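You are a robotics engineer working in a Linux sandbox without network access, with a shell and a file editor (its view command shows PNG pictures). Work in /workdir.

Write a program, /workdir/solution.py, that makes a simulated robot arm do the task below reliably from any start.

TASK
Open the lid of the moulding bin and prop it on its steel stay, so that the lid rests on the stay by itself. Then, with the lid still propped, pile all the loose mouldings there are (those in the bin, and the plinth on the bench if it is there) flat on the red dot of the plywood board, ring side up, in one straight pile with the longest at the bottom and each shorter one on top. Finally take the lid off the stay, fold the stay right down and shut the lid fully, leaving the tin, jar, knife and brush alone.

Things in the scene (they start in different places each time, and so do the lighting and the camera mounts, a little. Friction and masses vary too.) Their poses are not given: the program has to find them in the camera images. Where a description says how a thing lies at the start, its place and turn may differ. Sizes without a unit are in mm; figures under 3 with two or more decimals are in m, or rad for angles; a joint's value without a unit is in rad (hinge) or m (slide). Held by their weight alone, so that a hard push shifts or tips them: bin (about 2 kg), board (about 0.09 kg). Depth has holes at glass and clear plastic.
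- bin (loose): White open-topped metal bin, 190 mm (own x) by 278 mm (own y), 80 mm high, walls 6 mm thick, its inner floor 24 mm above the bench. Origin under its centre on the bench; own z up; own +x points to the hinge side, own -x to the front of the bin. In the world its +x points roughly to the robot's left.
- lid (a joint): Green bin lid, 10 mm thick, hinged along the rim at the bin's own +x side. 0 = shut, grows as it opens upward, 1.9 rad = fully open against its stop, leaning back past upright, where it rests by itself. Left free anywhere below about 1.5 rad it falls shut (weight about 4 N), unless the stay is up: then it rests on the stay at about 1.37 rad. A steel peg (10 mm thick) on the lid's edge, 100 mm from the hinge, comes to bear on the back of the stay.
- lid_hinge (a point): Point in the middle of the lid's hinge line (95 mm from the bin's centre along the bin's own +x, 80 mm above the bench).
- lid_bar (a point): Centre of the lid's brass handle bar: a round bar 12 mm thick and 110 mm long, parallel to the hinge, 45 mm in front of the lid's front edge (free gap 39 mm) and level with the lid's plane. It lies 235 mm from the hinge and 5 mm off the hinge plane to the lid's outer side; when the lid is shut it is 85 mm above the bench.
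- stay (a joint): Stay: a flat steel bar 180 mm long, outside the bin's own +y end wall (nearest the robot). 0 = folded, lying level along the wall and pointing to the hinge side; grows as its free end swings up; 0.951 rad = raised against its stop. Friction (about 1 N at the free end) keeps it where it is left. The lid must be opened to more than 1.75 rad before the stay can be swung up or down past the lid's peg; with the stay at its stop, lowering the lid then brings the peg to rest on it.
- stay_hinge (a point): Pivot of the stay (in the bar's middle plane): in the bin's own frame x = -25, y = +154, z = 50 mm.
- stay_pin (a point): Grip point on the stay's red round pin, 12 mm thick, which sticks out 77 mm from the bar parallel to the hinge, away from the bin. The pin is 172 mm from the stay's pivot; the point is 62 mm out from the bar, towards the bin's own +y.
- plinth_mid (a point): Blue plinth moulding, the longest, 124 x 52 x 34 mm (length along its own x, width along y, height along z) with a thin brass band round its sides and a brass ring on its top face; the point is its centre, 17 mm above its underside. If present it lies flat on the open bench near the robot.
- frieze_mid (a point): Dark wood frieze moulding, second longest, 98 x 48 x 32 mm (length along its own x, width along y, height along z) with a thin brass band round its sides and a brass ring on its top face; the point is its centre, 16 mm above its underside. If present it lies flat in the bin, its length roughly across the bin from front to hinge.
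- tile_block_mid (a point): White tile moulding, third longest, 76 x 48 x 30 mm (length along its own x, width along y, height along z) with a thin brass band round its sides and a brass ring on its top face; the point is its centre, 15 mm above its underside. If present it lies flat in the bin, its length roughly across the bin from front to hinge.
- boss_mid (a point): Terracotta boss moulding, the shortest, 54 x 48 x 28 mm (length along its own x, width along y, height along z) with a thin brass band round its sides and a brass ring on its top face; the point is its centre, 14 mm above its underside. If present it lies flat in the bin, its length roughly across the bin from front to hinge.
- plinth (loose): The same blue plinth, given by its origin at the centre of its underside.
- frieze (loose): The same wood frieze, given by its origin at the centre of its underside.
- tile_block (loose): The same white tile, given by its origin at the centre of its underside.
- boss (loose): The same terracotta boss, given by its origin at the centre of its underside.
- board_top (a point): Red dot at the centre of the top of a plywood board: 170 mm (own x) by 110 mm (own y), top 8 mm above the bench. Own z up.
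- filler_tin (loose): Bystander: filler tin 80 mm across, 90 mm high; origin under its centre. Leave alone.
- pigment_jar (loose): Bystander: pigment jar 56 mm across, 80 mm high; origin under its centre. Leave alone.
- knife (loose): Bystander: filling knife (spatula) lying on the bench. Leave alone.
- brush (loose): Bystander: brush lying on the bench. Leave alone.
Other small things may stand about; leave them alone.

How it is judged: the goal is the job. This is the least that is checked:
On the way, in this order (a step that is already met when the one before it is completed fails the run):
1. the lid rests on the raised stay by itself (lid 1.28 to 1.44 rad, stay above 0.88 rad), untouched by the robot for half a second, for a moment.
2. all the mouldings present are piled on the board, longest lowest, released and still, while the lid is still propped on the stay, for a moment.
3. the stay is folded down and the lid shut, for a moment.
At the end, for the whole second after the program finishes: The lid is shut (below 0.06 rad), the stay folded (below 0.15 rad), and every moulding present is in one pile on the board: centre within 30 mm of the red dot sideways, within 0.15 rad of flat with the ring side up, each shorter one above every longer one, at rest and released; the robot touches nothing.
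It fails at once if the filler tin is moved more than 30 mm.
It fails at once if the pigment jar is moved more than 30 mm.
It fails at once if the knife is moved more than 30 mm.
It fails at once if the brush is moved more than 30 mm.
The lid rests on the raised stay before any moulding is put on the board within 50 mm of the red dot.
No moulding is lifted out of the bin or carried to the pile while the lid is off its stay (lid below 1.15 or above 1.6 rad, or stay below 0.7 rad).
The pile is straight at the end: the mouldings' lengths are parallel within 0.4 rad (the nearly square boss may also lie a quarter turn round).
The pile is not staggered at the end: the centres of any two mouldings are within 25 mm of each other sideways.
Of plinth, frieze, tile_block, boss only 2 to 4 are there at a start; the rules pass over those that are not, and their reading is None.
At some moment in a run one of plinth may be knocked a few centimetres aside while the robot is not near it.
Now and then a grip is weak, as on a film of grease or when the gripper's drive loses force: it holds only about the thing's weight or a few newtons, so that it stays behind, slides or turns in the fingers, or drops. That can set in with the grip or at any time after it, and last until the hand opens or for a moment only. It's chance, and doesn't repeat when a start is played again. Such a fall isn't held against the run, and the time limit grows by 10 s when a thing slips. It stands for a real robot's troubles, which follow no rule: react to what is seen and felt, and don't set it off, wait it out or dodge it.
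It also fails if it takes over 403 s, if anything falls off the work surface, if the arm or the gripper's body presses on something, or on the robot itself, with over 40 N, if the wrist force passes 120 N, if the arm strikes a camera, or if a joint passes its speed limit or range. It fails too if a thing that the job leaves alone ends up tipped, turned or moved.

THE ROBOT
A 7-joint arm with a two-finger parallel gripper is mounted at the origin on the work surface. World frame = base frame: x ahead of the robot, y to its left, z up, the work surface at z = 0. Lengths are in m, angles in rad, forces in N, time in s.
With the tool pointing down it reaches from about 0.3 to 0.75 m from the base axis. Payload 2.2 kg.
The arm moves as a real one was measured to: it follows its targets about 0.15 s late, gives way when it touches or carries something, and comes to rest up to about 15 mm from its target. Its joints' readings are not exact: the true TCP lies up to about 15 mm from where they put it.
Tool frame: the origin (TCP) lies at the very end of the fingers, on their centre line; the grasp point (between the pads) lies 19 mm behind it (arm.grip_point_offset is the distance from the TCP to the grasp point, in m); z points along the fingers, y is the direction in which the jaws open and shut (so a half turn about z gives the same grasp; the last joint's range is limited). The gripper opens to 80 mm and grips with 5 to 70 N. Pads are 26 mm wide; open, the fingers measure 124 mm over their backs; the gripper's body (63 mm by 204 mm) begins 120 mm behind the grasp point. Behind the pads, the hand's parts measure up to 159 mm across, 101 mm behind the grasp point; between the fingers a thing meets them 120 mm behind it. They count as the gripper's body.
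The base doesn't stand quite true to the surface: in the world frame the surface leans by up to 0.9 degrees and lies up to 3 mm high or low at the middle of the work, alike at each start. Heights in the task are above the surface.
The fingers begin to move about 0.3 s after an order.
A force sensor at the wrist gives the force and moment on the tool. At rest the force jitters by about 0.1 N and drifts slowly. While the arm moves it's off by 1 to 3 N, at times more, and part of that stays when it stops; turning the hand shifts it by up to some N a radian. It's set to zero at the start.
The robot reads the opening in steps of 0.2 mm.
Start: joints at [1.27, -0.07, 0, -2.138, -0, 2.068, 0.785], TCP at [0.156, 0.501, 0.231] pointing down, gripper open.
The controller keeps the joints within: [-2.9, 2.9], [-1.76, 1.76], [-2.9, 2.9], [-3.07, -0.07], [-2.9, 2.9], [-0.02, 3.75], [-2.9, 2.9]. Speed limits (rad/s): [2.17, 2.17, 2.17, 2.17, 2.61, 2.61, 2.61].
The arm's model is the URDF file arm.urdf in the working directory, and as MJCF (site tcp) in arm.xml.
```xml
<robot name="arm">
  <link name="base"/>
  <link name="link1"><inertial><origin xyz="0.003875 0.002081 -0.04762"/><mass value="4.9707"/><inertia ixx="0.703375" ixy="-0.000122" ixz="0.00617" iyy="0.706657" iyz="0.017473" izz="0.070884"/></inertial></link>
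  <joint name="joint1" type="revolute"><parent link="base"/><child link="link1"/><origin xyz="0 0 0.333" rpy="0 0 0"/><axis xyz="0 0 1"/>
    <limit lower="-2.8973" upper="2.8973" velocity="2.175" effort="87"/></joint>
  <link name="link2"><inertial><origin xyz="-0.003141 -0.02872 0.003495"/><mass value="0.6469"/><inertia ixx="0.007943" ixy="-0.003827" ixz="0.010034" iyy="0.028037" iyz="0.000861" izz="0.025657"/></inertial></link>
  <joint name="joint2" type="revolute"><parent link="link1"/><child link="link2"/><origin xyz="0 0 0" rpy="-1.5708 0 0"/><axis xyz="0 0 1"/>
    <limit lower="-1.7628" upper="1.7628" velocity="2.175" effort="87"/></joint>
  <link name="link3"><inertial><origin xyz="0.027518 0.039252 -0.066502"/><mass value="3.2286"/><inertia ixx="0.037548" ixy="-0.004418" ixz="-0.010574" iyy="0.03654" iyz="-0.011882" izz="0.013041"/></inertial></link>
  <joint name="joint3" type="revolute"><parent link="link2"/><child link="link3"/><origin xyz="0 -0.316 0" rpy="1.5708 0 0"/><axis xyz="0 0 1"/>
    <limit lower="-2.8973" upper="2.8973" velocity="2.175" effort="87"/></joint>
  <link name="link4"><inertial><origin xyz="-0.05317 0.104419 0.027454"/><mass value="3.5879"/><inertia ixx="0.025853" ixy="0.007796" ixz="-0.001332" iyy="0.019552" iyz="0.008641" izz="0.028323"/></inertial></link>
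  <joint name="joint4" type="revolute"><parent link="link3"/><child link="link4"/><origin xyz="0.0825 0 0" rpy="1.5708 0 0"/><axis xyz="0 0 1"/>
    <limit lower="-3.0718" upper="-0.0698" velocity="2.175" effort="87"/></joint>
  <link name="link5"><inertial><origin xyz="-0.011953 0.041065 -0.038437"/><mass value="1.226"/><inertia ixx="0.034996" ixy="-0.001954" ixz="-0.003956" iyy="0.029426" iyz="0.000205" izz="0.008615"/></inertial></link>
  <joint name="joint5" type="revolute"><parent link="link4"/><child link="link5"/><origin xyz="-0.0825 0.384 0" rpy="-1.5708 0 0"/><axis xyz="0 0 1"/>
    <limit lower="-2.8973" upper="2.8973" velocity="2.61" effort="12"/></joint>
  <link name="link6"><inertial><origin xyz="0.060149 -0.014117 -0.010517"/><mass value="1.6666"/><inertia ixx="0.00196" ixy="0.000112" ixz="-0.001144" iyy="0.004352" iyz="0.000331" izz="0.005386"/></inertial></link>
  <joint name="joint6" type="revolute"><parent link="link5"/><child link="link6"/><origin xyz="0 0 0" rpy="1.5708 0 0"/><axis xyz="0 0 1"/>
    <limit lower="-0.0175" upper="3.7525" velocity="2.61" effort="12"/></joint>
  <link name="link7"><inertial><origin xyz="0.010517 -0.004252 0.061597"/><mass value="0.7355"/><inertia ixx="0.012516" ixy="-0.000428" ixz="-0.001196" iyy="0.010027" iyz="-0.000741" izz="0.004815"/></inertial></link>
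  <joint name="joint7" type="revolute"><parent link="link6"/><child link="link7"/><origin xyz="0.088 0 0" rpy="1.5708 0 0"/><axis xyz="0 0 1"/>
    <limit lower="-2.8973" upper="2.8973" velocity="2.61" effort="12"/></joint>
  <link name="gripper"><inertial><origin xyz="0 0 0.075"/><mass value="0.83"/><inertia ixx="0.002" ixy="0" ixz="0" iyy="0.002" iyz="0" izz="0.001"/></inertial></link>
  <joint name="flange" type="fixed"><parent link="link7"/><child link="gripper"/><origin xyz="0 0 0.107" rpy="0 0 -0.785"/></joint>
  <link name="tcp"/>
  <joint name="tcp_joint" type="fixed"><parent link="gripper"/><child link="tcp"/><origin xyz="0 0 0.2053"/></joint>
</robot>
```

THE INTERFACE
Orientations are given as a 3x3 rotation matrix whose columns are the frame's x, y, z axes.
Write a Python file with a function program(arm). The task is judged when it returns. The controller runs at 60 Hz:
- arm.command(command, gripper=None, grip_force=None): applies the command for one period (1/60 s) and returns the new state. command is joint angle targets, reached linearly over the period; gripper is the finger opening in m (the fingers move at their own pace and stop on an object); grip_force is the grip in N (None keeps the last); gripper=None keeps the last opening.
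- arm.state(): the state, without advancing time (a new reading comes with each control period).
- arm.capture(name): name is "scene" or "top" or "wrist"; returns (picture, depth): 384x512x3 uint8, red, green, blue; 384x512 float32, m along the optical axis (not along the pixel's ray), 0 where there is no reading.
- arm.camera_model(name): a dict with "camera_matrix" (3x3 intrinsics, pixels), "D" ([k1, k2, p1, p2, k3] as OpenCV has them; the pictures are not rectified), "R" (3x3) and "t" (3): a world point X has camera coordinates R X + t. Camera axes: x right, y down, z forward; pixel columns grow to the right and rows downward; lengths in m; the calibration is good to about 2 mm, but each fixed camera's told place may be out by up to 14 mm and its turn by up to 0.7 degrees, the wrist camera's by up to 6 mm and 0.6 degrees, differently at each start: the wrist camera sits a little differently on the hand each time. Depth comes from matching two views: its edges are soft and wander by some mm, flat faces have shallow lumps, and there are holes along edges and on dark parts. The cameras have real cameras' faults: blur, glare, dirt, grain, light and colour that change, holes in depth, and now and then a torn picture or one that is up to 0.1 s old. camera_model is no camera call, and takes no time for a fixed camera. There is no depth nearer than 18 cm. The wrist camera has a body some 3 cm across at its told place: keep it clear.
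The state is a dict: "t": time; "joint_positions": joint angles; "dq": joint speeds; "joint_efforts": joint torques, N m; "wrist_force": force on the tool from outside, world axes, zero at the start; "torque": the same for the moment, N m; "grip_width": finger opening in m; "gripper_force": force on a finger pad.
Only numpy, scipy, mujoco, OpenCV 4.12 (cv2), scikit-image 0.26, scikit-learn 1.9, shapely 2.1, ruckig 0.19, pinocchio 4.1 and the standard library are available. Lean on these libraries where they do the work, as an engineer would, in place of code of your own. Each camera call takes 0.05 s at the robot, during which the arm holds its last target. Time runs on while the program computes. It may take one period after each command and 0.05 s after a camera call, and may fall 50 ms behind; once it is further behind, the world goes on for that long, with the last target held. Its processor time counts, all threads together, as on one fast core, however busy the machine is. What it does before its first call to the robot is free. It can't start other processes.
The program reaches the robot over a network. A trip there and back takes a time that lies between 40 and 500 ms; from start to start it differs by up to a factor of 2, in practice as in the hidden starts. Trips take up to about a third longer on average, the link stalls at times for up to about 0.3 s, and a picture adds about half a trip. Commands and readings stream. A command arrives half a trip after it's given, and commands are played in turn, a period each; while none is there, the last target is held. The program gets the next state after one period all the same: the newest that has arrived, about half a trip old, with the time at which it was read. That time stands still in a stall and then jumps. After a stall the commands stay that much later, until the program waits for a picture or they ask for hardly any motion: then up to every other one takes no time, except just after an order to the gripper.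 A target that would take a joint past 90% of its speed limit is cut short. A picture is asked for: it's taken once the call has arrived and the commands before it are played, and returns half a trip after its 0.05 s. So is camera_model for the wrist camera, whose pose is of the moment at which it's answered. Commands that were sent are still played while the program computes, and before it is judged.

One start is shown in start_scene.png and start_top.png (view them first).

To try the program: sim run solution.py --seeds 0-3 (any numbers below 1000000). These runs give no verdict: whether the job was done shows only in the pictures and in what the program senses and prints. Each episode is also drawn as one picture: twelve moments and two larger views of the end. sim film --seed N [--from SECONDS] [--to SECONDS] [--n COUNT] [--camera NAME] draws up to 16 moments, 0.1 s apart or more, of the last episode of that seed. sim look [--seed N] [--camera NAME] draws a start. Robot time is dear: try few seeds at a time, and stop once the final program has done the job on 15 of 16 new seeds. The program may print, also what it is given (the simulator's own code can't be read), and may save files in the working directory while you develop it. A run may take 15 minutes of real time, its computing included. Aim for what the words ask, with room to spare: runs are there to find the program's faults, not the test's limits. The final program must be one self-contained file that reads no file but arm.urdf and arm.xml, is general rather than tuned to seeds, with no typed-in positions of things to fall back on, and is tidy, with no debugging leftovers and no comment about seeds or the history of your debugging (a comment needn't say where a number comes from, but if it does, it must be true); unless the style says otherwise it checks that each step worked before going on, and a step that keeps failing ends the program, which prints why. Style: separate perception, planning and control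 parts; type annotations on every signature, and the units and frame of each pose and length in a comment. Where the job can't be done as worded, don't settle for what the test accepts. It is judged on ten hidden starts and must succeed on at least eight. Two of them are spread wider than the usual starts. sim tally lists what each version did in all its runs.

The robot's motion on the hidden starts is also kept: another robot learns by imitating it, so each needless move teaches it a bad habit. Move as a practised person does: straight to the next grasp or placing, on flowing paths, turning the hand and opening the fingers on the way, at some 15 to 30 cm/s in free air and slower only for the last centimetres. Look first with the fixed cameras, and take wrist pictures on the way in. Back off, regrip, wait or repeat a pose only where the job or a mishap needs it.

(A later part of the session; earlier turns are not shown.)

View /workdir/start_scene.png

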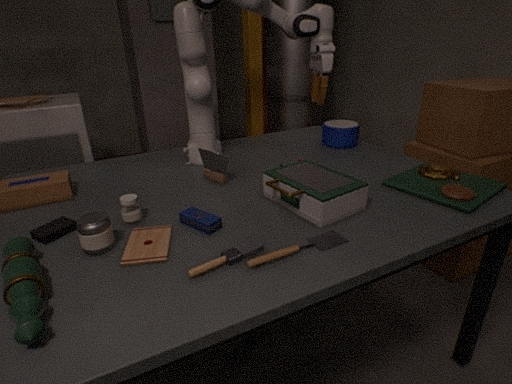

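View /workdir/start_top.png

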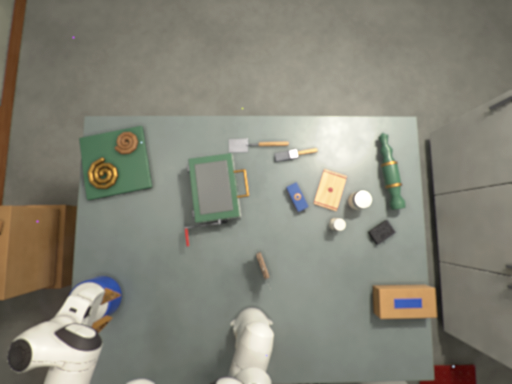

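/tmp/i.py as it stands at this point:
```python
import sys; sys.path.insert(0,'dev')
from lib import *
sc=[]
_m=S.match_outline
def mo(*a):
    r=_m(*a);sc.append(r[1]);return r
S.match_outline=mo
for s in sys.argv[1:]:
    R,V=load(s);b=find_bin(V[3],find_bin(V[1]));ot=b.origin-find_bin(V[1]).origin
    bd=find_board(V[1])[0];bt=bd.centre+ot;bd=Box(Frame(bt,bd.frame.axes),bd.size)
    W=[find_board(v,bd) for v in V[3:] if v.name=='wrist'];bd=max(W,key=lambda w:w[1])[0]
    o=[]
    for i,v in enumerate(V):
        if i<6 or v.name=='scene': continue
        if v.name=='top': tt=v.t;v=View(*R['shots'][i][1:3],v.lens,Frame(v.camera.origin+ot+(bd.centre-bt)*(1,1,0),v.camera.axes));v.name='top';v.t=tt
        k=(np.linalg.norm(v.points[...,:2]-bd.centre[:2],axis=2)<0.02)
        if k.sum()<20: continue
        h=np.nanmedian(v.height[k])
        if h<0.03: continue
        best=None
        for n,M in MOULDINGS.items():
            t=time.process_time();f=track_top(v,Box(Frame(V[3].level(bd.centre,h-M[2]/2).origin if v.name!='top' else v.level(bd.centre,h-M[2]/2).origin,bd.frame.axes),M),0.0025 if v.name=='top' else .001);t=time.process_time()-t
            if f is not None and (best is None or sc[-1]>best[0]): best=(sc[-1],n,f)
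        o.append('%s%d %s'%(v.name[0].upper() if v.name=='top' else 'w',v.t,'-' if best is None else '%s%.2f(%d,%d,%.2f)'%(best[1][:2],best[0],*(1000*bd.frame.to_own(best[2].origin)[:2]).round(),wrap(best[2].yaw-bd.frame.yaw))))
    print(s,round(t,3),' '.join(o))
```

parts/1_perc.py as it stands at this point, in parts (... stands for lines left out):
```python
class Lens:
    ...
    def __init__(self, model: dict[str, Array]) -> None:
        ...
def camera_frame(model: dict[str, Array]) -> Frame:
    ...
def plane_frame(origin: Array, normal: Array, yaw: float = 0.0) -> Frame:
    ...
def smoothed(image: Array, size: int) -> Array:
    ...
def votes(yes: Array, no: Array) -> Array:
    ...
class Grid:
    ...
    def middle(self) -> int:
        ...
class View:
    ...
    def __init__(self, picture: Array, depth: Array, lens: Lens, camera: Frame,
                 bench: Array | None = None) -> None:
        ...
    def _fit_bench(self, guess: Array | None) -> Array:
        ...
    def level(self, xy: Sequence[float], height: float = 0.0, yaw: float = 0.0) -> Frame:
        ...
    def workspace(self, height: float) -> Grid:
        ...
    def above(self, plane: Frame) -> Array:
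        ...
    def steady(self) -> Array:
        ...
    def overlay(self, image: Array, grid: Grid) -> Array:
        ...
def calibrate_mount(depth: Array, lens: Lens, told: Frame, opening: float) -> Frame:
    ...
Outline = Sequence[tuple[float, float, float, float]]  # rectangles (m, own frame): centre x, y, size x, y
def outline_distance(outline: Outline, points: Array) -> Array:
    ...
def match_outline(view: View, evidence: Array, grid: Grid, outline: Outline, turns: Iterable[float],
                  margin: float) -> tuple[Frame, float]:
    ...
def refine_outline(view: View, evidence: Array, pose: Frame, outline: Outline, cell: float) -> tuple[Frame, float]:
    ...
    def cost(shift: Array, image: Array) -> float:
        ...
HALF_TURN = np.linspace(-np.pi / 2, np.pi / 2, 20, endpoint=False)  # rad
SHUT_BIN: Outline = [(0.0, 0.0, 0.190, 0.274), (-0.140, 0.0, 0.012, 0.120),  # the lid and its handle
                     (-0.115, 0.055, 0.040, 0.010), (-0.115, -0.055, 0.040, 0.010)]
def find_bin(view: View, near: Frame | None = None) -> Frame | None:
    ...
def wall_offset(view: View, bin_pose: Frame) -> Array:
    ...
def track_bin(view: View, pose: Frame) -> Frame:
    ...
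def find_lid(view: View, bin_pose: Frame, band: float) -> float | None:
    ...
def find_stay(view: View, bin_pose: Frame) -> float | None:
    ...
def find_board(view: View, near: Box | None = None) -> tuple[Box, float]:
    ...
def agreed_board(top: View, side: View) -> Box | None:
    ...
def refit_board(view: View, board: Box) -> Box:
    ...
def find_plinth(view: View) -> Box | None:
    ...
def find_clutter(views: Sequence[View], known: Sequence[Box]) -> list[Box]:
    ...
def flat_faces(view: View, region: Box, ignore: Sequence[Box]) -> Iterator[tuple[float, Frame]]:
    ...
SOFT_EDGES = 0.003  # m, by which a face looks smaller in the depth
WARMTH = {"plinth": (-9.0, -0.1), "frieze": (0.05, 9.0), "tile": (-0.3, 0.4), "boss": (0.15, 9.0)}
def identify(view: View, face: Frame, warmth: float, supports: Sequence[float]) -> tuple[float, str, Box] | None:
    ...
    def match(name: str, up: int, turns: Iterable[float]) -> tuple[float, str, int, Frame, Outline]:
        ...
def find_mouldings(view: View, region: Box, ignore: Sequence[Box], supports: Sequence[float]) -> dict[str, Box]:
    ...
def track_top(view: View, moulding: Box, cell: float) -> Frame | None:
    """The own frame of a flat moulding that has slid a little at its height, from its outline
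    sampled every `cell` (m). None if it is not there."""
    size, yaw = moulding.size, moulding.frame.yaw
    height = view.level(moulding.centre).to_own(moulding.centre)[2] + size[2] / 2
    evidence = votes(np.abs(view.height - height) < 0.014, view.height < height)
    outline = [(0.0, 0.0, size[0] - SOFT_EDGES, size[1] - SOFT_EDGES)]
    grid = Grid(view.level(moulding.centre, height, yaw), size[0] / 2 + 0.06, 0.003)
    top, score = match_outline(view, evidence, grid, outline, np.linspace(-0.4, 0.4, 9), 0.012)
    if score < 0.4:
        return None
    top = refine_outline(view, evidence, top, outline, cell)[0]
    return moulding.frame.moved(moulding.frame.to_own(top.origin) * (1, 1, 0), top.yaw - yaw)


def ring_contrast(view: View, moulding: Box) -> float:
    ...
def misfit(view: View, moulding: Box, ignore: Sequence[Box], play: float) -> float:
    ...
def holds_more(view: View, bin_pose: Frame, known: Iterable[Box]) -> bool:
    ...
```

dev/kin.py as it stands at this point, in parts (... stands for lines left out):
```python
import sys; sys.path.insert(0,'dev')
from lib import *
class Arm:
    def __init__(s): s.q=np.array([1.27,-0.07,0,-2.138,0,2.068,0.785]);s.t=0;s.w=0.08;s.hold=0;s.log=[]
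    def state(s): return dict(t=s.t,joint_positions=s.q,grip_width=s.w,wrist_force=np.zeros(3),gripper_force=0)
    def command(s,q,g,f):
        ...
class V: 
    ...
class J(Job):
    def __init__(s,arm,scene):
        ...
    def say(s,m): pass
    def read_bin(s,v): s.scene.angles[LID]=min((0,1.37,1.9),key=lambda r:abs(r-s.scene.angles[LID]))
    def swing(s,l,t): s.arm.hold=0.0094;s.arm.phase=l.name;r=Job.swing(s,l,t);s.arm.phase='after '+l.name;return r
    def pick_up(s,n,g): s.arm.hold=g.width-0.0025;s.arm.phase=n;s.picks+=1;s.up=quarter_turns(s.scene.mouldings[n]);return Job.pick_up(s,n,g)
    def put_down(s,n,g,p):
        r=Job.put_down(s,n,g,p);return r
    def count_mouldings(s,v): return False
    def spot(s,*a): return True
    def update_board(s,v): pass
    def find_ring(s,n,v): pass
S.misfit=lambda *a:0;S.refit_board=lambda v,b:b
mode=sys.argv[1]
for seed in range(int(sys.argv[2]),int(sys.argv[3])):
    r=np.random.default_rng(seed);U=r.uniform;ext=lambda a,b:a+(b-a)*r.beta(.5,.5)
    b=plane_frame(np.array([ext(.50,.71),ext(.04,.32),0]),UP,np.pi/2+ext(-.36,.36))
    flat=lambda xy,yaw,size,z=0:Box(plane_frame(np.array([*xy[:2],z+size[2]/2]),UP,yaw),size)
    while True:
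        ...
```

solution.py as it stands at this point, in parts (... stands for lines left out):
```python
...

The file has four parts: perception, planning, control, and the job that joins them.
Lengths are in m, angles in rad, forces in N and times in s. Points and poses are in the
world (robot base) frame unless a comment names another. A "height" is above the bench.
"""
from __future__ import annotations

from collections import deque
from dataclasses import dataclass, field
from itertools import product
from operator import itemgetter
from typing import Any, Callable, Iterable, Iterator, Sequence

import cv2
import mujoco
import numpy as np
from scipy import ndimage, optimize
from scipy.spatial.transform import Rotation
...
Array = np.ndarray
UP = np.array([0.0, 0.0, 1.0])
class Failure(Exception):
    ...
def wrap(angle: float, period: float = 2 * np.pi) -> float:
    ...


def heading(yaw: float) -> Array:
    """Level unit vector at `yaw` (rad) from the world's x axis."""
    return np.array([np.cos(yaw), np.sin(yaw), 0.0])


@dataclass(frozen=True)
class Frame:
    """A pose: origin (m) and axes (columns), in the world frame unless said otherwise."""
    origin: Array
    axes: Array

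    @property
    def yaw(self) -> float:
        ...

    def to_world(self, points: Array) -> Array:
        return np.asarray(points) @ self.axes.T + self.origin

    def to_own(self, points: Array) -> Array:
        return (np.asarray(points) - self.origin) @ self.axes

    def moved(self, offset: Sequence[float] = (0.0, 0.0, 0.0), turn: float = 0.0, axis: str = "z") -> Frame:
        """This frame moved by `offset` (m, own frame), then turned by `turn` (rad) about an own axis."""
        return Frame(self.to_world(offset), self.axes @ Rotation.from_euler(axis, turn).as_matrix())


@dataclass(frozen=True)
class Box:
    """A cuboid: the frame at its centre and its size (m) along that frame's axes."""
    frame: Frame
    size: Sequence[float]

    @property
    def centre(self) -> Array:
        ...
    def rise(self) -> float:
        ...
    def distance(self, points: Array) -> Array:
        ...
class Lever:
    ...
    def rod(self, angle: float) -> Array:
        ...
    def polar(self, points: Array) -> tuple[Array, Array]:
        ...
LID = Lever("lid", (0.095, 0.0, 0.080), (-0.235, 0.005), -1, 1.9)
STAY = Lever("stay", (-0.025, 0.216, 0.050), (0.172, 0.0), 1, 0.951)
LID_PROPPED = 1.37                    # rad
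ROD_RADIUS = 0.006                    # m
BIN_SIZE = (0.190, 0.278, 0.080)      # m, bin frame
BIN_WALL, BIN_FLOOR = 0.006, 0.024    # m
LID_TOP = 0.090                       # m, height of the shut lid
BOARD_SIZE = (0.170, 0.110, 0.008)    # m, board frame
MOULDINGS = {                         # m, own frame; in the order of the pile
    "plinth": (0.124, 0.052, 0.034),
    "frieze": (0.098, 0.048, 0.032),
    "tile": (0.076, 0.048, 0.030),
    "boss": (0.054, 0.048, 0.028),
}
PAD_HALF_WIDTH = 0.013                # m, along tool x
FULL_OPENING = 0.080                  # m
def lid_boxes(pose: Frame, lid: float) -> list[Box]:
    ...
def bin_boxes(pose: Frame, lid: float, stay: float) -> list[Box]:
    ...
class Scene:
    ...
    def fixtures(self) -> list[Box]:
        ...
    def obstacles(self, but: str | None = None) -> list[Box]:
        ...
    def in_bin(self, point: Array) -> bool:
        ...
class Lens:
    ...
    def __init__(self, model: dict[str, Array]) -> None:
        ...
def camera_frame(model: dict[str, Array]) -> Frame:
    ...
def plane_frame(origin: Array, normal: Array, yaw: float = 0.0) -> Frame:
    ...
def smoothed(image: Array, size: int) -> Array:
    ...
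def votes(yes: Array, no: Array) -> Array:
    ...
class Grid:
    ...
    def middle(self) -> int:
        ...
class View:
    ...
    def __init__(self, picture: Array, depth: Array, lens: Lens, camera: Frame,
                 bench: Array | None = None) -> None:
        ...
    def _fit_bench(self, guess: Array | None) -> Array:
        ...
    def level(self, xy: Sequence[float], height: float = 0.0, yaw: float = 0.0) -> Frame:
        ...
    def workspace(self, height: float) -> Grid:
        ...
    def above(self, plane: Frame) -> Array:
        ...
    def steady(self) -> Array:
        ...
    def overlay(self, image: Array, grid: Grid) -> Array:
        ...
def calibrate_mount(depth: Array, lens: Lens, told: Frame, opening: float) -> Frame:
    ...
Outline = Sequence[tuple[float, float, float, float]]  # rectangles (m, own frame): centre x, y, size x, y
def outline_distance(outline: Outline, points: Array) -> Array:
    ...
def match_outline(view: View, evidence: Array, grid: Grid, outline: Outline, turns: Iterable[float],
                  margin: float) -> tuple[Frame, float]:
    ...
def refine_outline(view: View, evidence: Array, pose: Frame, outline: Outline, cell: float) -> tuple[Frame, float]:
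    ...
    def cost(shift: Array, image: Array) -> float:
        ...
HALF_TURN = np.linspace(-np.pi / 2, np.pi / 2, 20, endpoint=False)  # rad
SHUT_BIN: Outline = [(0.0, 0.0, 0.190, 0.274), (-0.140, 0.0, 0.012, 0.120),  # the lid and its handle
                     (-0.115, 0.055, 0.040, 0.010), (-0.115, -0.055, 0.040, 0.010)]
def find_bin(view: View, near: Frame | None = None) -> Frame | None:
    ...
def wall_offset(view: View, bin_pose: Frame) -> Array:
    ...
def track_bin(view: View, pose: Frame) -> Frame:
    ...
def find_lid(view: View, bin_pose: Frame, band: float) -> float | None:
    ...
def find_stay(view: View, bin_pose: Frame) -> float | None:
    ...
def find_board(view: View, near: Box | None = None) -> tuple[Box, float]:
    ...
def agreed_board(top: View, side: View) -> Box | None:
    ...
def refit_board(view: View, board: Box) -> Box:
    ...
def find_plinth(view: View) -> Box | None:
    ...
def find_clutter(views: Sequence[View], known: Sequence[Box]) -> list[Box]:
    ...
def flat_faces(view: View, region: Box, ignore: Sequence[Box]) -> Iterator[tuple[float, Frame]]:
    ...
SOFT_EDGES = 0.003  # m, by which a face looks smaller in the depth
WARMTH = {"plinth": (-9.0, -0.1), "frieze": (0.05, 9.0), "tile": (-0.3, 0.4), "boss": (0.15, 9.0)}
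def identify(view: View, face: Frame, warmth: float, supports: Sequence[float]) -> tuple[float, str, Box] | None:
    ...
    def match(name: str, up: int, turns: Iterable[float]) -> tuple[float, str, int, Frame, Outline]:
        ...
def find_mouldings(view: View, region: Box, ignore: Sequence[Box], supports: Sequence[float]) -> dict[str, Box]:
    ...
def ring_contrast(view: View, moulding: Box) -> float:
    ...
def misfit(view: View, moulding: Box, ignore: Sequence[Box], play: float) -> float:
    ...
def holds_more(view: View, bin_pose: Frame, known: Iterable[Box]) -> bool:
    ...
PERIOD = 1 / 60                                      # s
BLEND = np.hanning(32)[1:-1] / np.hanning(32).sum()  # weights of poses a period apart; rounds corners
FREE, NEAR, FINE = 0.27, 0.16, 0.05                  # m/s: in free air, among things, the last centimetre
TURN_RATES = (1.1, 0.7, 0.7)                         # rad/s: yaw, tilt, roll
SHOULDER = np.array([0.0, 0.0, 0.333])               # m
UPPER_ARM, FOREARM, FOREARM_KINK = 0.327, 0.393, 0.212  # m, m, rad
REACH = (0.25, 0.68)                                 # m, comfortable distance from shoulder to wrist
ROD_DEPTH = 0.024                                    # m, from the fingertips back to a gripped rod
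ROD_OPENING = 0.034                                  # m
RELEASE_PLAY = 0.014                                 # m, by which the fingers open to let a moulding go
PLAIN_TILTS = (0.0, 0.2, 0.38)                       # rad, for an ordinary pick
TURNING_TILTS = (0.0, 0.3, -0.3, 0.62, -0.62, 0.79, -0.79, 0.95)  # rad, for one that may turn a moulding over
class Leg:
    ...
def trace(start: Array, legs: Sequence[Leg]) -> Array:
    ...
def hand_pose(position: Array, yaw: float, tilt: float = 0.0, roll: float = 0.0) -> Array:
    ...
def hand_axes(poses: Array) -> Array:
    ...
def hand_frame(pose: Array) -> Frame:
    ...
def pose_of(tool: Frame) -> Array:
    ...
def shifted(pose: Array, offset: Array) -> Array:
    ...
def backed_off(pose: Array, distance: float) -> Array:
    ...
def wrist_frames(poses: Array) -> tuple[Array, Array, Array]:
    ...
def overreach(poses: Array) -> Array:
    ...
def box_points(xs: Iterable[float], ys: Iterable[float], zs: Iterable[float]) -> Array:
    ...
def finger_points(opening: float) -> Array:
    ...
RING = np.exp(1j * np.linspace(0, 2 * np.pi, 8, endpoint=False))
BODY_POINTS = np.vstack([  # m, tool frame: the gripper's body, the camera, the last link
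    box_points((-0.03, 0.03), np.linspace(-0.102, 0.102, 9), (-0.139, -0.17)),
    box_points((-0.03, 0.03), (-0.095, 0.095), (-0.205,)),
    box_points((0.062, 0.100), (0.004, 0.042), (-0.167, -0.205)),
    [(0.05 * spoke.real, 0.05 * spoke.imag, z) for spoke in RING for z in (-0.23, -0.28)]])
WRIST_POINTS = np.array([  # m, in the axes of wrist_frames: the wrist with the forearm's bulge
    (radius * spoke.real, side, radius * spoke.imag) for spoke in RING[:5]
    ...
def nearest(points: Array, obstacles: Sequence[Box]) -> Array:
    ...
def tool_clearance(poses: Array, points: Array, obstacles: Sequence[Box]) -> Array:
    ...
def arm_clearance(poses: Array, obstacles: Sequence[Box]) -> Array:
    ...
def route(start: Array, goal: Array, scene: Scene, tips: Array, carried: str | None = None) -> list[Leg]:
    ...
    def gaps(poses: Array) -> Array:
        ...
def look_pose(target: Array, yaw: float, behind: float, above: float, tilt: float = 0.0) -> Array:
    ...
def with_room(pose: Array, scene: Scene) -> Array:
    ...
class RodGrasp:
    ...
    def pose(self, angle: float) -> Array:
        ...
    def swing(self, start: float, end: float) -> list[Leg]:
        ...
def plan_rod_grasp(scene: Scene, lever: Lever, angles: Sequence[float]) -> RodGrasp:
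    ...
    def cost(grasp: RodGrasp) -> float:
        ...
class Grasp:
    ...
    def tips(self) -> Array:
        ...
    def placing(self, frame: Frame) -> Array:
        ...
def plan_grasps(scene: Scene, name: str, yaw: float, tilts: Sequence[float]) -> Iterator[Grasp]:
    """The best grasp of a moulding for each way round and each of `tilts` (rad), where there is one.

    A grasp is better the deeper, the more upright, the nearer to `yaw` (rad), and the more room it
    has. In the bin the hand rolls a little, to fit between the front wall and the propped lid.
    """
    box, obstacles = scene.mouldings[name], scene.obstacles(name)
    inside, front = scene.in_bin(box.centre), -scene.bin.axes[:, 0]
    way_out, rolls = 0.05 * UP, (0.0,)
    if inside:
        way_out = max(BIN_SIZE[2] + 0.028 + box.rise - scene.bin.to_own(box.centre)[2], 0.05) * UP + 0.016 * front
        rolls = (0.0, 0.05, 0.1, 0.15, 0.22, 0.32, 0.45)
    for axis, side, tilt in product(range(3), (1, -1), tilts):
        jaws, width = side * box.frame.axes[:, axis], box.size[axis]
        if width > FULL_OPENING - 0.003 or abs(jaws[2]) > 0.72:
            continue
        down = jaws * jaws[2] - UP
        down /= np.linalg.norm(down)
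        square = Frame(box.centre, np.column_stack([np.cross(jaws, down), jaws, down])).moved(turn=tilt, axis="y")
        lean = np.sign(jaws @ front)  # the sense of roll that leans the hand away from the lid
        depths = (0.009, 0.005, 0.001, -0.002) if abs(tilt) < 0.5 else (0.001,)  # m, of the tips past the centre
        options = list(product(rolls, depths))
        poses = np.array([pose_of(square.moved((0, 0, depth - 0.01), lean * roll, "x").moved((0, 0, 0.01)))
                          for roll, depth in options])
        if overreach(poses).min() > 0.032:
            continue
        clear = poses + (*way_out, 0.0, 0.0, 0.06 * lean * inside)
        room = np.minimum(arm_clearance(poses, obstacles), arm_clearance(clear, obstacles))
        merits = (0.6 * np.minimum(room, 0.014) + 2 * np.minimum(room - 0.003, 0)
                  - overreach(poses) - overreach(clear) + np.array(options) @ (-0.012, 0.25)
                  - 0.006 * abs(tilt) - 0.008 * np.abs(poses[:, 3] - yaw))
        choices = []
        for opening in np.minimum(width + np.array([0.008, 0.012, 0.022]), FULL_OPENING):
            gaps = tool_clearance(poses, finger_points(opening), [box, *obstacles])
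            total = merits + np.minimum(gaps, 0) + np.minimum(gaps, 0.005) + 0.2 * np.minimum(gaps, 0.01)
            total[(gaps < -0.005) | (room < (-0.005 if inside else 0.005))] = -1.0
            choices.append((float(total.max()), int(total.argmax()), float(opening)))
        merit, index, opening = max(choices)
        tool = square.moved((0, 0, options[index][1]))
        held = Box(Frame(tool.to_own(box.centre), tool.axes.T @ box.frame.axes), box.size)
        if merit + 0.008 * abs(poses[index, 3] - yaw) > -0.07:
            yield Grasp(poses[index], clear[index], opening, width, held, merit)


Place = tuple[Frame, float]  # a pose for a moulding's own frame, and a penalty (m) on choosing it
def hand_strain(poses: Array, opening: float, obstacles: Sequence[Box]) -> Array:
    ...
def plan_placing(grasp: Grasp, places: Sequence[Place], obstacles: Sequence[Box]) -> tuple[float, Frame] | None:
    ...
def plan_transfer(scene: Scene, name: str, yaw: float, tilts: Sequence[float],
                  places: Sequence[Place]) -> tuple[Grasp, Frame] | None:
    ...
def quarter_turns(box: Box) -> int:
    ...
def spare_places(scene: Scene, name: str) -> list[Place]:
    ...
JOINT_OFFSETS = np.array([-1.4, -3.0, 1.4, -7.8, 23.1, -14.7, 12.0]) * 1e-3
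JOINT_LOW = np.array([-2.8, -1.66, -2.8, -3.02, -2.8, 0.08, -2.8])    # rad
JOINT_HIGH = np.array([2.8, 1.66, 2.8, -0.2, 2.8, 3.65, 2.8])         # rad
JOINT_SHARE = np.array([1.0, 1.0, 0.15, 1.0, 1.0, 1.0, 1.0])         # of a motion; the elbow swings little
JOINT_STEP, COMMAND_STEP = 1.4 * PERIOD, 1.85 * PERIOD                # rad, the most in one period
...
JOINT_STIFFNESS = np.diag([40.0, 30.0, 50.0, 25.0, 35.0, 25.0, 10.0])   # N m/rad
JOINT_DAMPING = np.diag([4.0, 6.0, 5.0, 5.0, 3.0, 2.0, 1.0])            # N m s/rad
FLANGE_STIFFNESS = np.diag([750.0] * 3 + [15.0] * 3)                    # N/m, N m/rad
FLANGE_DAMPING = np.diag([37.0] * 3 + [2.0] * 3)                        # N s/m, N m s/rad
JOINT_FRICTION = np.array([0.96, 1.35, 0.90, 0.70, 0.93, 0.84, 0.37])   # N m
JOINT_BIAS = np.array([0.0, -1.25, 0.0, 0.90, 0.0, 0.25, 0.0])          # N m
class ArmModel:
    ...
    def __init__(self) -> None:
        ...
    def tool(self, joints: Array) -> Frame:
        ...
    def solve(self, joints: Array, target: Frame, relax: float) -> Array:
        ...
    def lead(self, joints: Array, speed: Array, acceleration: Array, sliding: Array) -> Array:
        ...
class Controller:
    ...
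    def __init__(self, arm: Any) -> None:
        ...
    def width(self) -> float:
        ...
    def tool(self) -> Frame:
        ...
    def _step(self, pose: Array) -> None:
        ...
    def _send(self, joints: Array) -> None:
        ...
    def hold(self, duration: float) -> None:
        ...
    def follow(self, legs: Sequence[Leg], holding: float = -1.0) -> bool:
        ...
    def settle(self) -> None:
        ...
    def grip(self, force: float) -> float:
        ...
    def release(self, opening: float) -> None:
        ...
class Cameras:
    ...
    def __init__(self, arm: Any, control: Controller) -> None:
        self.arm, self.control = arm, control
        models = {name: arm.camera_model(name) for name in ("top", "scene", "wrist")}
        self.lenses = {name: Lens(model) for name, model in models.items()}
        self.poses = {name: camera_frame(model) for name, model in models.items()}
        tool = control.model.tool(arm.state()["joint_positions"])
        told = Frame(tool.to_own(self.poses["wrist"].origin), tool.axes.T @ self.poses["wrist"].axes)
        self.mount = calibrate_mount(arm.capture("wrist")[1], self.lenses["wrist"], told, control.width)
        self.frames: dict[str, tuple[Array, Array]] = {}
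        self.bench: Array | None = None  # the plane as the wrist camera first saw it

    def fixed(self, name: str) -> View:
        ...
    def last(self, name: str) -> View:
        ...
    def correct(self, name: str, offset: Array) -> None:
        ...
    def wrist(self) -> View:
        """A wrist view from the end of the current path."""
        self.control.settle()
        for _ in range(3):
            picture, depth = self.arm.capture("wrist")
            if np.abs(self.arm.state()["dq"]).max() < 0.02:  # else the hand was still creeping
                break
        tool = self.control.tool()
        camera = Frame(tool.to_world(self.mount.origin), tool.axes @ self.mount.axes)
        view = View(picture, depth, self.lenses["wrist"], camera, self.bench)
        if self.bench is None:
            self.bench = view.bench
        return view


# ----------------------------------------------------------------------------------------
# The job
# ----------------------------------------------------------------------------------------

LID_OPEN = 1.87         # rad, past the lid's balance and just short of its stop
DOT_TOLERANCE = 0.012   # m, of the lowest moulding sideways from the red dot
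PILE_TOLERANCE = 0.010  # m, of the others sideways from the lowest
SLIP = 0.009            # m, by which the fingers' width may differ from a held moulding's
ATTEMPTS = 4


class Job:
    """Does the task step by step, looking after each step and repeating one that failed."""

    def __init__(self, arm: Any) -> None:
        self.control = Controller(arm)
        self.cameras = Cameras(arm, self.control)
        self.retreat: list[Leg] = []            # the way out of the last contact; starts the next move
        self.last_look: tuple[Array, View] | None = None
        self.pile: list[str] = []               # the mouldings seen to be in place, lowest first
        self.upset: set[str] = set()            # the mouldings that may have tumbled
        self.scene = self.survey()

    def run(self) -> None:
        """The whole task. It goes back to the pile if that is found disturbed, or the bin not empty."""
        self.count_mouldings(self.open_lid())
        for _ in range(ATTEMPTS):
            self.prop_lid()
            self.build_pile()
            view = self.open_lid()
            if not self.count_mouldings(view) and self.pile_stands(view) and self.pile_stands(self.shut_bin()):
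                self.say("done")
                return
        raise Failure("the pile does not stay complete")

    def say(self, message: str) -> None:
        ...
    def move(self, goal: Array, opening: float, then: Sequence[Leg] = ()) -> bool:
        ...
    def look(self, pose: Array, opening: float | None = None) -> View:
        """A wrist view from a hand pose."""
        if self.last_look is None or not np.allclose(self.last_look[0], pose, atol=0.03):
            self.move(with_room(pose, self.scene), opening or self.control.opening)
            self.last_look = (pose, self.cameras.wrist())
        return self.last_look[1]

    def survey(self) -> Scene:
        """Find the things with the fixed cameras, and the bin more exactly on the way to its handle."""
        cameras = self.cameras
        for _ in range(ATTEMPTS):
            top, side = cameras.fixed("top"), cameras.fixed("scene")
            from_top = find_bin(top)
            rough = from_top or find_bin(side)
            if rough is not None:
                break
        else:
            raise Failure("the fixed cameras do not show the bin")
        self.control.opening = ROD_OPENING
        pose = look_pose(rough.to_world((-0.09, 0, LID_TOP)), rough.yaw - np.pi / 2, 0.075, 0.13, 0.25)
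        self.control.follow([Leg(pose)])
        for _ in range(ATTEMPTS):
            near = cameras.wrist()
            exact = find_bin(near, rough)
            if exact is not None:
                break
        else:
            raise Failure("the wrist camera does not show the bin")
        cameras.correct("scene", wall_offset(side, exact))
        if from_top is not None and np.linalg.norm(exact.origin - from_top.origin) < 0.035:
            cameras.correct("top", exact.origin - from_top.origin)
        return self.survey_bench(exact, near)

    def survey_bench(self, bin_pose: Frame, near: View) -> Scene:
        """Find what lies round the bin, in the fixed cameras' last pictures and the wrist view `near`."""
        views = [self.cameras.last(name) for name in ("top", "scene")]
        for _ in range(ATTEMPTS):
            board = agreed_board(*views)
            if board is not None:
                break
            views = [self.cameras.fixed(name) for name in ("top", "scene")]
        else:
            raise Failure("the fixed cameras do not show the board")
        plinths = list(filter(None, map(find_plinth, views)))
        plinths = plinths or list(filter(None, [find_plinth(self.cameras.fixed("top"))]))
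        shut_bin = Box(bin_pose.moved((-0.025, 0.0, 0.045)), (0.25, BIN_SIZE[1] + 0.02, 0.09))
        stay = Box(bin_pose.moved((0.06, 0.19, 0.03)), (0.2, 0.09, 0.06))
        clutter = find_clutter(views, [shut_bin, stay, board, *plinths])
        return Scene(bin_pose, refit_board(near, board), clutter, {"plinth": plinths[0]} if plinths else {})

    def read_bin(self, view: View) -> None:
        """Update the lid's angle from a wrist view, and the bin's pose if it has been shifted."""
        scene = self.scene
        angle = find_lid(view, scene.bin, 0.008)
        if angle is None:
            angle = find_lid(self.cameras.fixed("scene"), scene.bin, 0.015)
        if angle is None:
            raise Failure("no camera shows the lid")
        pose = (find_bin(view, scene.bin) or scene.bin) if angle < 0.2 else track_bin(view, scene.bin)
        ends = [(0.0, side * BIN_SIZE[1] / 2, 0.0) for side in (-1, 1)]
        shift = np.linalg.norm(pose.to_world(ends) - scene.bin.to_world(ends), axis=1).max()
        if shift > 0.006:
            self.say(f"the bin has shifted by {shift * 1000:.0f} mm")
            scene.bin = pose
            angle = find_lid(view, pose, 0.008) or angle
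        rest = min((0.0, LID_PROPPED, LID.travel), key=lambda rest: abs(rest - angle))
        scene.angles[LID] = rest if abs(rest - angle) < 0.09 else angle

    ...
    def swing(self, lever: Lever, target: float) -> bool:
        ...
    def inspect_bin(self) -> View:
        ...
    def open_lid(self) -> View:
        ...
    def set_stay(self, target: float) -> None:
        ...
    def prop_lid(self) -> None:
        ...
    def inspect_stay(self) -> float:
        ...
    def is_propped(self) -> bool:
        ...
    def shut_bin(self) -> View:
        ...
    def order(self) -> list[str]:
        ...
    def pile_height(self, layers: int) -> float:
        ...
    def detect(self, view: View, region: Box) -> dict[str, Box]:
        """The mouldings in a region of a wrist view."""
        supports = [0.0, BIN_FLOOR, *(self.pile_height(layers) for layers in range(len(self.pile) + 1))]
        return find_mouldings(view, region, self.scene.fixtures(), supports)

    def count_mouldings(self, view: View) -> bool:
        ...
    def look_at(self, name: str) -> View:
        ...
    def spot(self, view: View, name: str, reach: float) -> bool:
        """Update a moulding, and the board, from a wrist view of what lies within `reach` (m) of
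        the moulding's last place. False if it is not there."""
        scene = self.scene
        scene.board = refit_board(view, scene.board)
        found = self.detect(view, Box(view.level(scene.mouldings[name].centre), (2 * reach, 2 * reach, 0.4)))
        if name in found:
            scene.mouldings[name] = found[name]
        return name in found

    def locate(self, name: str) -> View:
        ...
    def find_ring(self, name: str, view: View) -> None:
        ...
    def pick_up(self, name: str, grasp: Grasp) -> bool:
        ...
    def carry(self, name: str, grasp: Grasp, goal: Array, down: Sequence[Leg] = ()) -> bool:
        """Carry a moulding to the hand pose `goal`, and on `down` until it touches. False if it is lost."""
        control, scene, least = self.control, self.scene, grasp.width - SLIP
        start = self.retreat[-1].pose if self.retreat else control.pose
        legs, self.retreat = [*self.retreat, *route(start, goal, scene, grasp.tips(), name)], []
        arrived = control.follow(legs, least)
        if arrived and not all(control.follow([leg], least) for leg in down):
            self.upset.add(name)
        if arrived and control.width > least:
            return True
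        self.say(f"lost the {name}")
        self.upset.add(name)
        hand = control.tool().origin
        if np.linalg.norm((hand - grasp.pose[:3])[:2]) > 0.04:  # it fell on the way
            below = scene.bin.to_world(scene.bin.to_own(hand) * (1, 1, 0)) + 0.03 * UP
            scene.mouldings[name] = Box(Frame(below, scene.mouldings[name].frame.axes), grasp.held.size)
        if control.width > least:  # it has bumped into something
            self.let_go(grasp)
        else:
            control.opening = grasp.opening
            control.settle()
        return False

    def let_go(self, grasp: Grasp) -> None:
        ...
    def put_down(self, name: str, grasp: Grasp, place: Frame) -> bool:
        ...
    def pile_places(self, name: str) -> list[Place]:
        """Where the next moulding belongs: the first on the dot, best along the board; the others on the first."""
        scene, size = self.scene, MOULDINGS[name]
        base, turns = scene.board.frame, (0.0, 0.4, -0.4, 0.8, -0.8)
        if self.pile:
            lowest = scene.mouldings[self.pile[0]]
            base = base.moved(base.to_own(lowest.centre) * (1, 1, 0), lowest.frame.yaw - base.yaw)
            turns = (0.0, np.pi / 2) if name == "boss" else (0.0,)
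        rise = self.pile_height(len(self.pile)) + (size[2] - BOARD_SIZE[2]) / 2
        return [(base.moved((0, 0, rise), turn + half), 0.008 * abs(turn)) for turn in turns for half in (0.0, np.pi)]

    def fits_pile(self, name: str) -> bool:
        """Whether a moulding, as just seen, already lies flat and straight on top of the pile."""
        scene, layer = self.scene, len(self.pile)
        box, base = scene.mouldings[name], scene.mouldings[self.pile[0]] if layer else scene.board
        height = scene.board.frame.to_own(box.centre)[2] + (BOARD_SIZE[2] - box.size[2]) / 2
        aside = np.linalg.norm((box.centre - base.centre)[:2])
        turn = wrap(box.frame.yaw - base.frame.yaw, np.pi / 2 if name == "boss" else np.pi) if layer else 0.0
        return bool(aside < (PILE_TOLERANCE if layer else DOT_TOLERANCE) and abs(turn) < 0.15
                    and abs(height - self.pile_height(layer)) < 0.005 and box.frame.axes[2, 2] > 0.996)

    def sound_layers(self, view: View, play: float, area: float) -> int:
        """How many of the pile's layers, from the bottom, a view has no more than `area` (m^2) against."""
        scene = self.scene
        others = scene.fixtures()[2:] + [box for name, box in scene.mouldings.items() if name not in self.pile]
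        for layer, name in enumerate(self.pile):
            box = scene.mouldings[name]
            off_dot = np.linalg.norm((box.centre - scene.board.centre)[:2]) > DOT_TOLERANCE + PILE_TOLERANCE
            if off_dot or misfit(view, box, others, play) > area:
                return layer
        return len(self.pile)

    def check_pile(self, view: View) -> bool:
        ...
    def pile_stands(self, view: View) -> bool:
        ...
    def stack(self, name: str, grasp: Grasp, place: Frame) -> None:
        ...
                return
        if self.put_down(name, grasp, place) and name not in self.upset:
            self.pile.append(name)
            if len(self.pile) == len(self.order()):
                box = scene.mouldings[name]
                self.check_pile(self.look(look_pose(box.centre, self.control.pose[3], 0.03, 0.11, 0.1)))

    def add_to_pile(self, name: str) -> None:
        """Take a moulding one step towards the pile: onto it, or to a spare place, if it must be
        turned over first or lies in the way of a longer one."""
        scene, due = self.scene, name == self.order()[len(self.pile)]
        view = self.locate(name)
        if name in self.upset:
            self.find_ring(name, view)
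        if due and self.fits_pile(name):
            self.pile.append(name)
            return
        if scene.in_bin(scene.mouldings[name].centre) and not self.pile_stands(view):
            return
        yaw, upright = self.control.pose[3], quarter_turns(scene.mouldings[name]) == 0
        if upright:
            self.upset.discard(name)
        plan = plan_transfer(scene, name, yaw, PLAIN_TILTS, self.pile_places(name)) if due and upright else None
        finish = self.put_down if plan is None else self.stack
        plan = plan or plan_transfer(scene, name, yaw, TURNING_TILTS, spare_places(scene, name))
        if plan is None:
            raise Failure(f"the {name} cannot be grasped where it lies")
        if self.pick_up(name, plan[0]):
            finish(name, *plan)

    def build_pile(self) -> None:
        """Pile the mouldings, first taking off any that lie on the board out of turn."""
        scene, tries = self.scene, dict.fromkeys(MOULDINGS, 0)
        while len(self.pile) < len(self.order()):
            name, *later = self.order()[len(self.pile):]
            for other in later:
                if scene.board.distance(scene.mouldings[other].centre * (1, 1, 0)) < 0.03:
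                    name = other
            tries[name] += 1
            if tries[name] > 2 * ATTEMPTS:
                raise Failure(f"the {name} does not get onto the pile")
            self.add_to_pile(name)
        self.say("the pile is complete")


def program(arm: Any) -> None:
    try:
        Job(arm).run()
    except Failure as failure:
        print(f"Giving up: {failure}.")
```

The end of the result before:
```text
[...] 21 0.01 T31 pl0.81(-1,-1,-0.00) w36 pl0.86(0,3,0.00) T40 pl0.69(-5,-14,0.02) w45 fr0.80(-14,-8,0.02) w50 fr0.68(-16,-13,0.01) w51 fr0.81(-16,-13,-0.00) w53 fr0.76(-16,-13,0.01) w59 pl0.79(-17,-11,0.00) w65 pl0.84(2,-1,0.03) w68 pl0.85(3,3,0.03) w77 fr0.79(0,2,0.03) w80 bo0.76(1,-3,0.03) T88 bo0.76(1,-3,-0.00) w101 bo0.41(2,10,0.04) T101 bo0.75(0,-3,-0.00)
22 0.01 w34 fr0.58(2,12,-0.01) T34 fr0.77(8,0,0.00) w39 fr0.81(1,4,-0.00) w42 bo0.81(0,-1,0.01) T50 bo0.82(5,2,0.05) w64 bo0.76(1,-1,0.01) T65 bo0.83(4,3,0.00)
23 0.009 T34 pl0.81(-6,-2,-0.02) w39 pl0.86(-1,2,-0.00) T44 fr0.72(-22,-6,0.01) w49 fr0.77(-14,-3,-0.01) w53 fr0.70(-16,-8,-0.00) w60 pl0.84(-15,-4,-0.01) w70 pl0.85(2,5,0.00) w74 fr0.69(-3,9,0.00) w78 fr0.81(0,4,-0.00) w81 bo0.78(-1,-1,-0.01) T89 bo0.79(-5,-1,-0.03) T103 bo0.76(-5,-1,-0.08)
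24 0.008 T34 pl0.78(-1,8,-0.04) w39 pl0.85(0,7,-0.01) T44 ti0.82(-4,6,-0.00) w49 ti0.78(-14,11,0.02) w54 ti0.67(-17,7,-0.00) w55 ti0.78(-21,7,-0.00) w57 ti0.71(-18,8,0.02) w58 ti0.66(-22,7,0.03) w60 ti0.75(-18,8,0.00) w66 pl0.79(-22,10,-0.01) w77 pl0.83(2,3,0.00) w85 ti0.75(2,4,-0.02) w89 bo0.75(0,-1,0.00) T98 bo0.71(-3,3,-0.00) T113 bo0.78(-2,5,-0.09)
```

```bash
cd /workdir && python3 - <<'E'
p='parts/0_head.py';s=open(p).read()
s=s.replace("Any, Callable, Iterable","Any, Iterable")
s=s.replace('''    def moved(self, offset''','''    def carry(self, own: Frame) -> Frame:
        """The world pose of a frame that is given in this one."""
        return Frame(self.to_world(own.origin), self.axes @ own.axes)

    def relative(self, other: Frame) -> Frame:
        """A world pose as seen from this frame."""
        return Frame(self.to_own(other.origin), self.axes.T @ other.axes)

    def moved(self, offset''')
s=s.replace('''@dataclass(frozen=True)
class Frame:''','''def sideways(point: Array, other: Array) -> float:
    """The distance (m) between two points (m) as seen from above."""
    return float(np.linalg.norm((point - other)[:2]))


@dataclass(frozen=True)
class Frame:''')
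open(p,'w').write(s)

p='parts/1_perc.py';s=open(p).read()
s=s.replace("votes(np.abs(view.height - height) < 0.014, view.height < height)","votes(np.abs(view.height - height) < 5.5 * cell, view.height < height)")
open(p,'w').write(s)

p='parts/2_plan.py';s=open(p).read()
s=s.replace("Box(Frame(tool.to_own(box.centre), tool.axes.T @ box.frame.axes), box.size)","Box(tool.relative(box.frame), box.size)")
open(p,'w').write(s)

p='parts/3_ctrl.py';s=open(p).read()
s=s.replace('''Frame(tool.to_own(self.poses["wrist"].origin), tool.axes.T @ self.poses["wrist"].axes)''','''tool.relative(self.poses["wrist"])''')
s=s.replace('''        tool = self.control.tool()
        camera = Frame(tool.to_world(self.mount.origin), tool.axes @ self.mount.axes)
        view = View(picture, depth, self.lenses["wrist"], camera, self.bench)''','''        view = View(picture, depth, self.lenses["wrist"], self.control.tool().carry(self.mount), self.bench)''')
open(p,'w').write(s)

p='parts/4_job.py';s=open(p).read()
def sub(a,b,new):
    global s
    s=s.replace(s[s.index(a):s.index(b,s.index(a))],new)
s=s.replace("DOT_TOLERANCE = 0.012   # m, of the lowest moulding sideways from the red dot\nPILE_TOLERANCE = 0.010  # m, of the others sideways from the lowest\n",
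"DOT_TOLERANCE = 0.018   # m, of each moulding sideways from the red dot\nPILE_TOLERANCE = 0.010  # m, of the upper ones sideways from the lowest\nSLIDE_LIMIT = 0.036     # m from the red dot, up to which a pile that has slid still stands well on the board\n")
s=s.replace('''        self.scene = self.survey()
''','''        bin_pose, view = self.survey_bin()
        self.scene = self.survey_bench(bin_pose)
        self.update_board(view)
''')
s=s.replace('''    def survey(self) -> Scene:
        """Find the things with the fixed cameras, and the bin more exactly on the way to its handle."""''','''    def survey_bin(self) -> tuple[Frame, View]:
        """Find the bin with the fixed cameras, then exactly in a wrist view on the way to its handle."""''')
s=s.replace("        return self.survey_bench(exact, near)","        return exact, near")
s=s.replace('''    def survey_bench(self, bin_pose: Frame, near: View) -> Scene:
        """Find what lies round the bin, in the fixed cameras' last pictures and the wrist view `near`."""''','''    def survey_bench(self, bin_pose: Frame) -> Scene:
        """Find what lies round the bin, in the fixed cameras' last pictures."""''')
s=s.replace("Scene(bin_pose, refit_board(near, board), clutter","Scene(bin_pose, board, clutter")
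s=s.replace('''    def read_bin(''','''    def update_board(self, view: View) -> None:
        """Update the board's pose from a wrist view, and keep the top camera in step with it."""
        board = refit_board(view, self.scene.board)
        self.cameras.correct("top", (board.centre - self.scene.board.centre) * (1, 1, 0))
        self.scene.board = board

    def read_bin(''')
s=s.replace("        scene.board = refit_board(view, scene.board)\n","        self.update_board(view)\n")
s=s.replace("""if not self.count_mouldings(view) and self.pile_stands(view) and self.pile_stands(self.shut_bin()):
                self.say("done")
                return""","""if self.count_mouldings(view) or not (self.pile_stands(view) and self.pile_on_dot()):
                continue
            if self.pile_stands(self.shut_bin()) and self.pile_on_dot():
                self.say("done")
                return""")
s=s.replace("for layers in range(len(self.pile) + 1))]","for layers in range(len(self.order())))]")
s=s.replace("if np.linalg.norm((hand - grasp.pose[:3])[:2]) > 0.04:","if sideways(hand, grasp.pose[:3]) > 0.04:")
s=s.replace("        aside = np.linalg.norm((box.centre - base.centre)[:2])\n","        aside = sideways(box.centre, base.centre)\n")
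s=s.replace("""            turns = (0.0, np.pi / 2) if name == "boss" else (0.0,)\n""","            turns = (0.0,)\n")
sub("    def sound_layers","    def add_to_pile",'''    def layers(self) -> list[Box]:
        """The pile's mouldings, lowest first."""
        return [self.scene.mouldings[name] for name in self.pile]

    def pile_on_dot(self) -> bool:
        return all(sideways(box.centre, self.scene.board.centre) < DOT_TOLERANCE for box in self.layers())

    def sound_layers(self, view: View, layers: Sequence[Box], play: float, area: float) -> int:
        """How many of the `layers`, from the bottom, lie within `play` (m) of their poses: a view
        has no more than `area` (m^2) against each."""
        scene = self.scene
        others = scene.fixtures()[2:] + [box for name, box in scene.mouldings.items() if name not in self.pile]
        return next((count for count, box in enumerate(layers) if misfit(view, box, others, play) > area), len(layers))

    def check_pile(self, view: View) -> bool:
        """Whether a near wrist view shows the pile in order, where it was or slid a little as a whole.
        The layers that are not in order are struck from it."""
        self.update_board(view)
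        layers = self.layers()
        top, seen = layers[-1].frame, track_top(view, layers[-1], 0.001)
        if seen is not None and sideways(seen.origin, top.origin) > 0.006:
            slid = [Box(seen.carry(top.relative(box.frame)), box.size) for box in layers]
            if (sideways(seen.origin, self.scene.board.centre) < SLIDE_LIMIT
                    and self.sound_layers(view, slid, 0.008, 2e-4) == len(slid)):
                self.say(f"the pile is {sideways(seen.origin, self.scene.board.centre) * 1000:.0f} mm from the dot")
                self.scene.mouldings.update(zip(self.pile, slid))
                return True
        sound = self.sound_layers(view, layers, 0.008, 2e-4)
        if sound < len(layers):
            self.say(f"the {self.pile[sound]} does not lie right")
            self.upset.update(self.pile[sound:])
            del self.pile[sound:]
        return sound == len(layers)

    def inspect_pile(self) -> bool:
        """Check the pile from just above it."""
        return self.check_pile(self.look(look_pose(self.layers()[-1].centre, self.control.pose[3], 0.03, 0.11, 0.1)))

    def pile_stands(self, view: View) -> bool:
        """Check the pile from afar, in a wrist view and from the top; from near only if in doubt."""
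        if not self.pile:
            return True
        layers, from_top = self.layers(), self.cameras.fixed("top")
        seen = track_top(from_top, layers[-1], 0.0025)
        unmoved = seen is None or sideways(seen.origin, layers[-1].centre) < 0.014  # the arm may hide it
        sound = min(self.sound_layers(view, layers, 0.012, 4e-4), self.sound_layers(from_top, layers, 0.013, 6e-4))
        return (unmoved and sound == len(layers)) or self.inspect_pile()

    def stack(self, name: str, grasp: Grasp, place: Frame) -> None:
        """Put a held moulding on the pile, if a last look from beside it shows the pile in order."""
        scene = self.scene
        if self.pile:
            pose = grasp.placing(place)
            beside = shifted(pose, 0.09 * heading(pose[3] + np.pi / 2) - 0.02 * heading(pose[3]) + 0.065 * UP)
            beside[2] = max(beside[2], grasp.clear[2])
            if not self.carry(name, grasp, beside):
                return
            in_order = self.check_pile(self.cameras.wrist())
            placing = plan_placing(grasp, self.pile_places(name), scene.obstacles(name)) if in_order else None
            if placing is None:
                spare = plan_placing(grasp, spare_places(scene, name), scene.obstacles(name))
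                if spare is None:
                    raise Failure(f"there is no room to put the {name} down")
                self.put_down(name, grasp, spare[1])
                return
            place = placing[1]
        if self.put_down(name, grasp, place) and name not in self.upset:
            self.pile.append(name)
            if len(self.pile) == len(self.order()):
                self.inspect_pile()

    def centre_pile(self) -> None:
        """Grip a pile that has slid by its lowest moulding, and set it back on the red dot."""
        scene, control, lowest = self.scene, self.control, self.layers()[0]
        board, over = scene.board.frame, self.pile_height(len(self.pile)) * UP
        start = hand_pose(lowest.centre - 0.004 * UP, control.pose[3] + wrap(lowest.frame.yaw - control.pose[3], np.pi))
        end = shifted(start, board.origin - board.to_world(board.to_own(lowest.centre) * (1, 1, 0)))
        if hand_strain(np.array([start, end]), FULL_OPENING, scene.fixtures()).max() > 0.02:
            self.pile.clear()  # to be built afresh
            return
        if self.move(shifted(start, over), FULL_OPENING, [Leg(start, NEAR, 12.0)]):
            control.grip(20.0)
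            control.follow([Leg(shifted(pose, lift * UP), FINE) for pose, lift in ((start, 0.016), (end, 0.016), (end, 0.0))])
            control.release(FULL_OPENING)
            self.retreat = [Leg(shifted(control.pose, over), NEAR)]
        self.inspect_pile()

''')
sub("    def build_pile","def program",'''    def next_moulding(self) -> str:
        """The one that is due on the pile, or first any that lies on the board out of turn."""
        due, *later = self.order()[len(self.pile):]
        board, mouldings = self.scene.board, self.scene.mouldings
        return next((name for name in reversed(later) if board.distance(mouldings[name].centre * (1, 1, 0)) < 0.03), due)

    def build_pile(self) -> None:
        """Pile all the mouldings on the red dot."""
        tries: Counter[str] = Counter()
        while (unfinished := len(self.pile) < len(self.order())) or not self.pile_on_dot():
            name = self.next_moulding() if unfinished else "pile"
            tries[name] += 1
            if tries[name] > 2 * ATTEMPTS:
                raise Failure(f"the {name} does not get to its place")
            if unfinished:
                self.add_to_pile(name)
            else:
                self.centre_pile()
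        self.say("the pile is complete")


''')
open(p,'w').write(s)
E
sed -i 's/from collections import deque/from collections import Counter, deque/' parts/0_head.py
sed -i 's/S.refit_board=lambda v,b:b/S.track_top=lambda *a:None/' dev/kin.py
cat parts/[0-4]*.py > solution.py; awk 'length>120{print FILENAME": "FNR": "length}' parts/*.py; python3 -m pyflakes solution.py; OMP_NUM_THREADS=1 python3 dev/kin.py wide 0 2;  OMP_NUM_THREADS=1 python3 /tmp/i.py 9 21 24
```

```text
parts/4_job.py: 477: 126
parts/4_job.py: 509: 121
0 ok bin [0.68 0.28] -0.07 [ 0.61 -0.04  0.  ] T 58 picks 4 ikerr 4.3 after lid sat 42 lid bend 0.37 plinth q3 0.1 q4 -3.02 -1.14 gap 9 boss
1 ok bin [0.5  0.14] 0.22 [ 0.61 -0.37  0.  ] T 62 picks 4 ikerr 0.0 stay sat 0 stay bend 0.34 after stay q3 0.1 q4 -2.95 -1.26 gap 3 frieze
9 0.009 w32 pl0.84(-3,1,0.00) w33 pl0.89(-3,5,0.01) w40 ti0.77(-3,0,0.02) w42 ti0.84(-3,3,0.01) w48 bo0.73(-2,-1,0.01) w55 - w68 bo0.85(-8,-2,0.02)
21 0.01 T31 pl0.81(-1,-1,0.00) w36 pl0.86(0,1,0.00) T40 pl0.69(-5,-14,0.02) w45 fr0.84(-14,-12,0.00) w50 fr0.70(-16,-13,0.00) w51 fr0.85(-17,-13,0.00) w53 fr0.79(-16,-13,0.01) w59 pl0.80(-18,-11,-0.00) w65 pl0.89(2,1,0.03) w68 pl0.88(3,0,0.03) w77 fr0.83(1,-1,0.02) w80 bo0.77(1,-3,0.04) T88 bo0.76(1,-3,-0.00) w101 - T101 bo0.75(0,-3,-0.00)
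24 0.009 T34 pl0.79(-1,8,-0.04) w39 pl0.86(0,5,-0.01) T44 ti0.82(-4,6,-0.00) w49 ti0.82(-16,9,0.04) w54 ti0.67(-17,7,0.00) w55 ti0.83(-19,7,0.00) w57 ti0.73(-18,8,0.02) w58 ti0.70(-16,7,0.02) w60 ti0.76(-18,8,0.02) w66 pl0.78(-22,10,-0.01) w77 pl0.86(2,1,-0.02) w85 ti0.78(1,2,-0.01) w89 bo0.76(0,0,-0.00) T98 bo0.71(-3,3,-0.00) T113 bo0.78(-3,5,-0.08)
```

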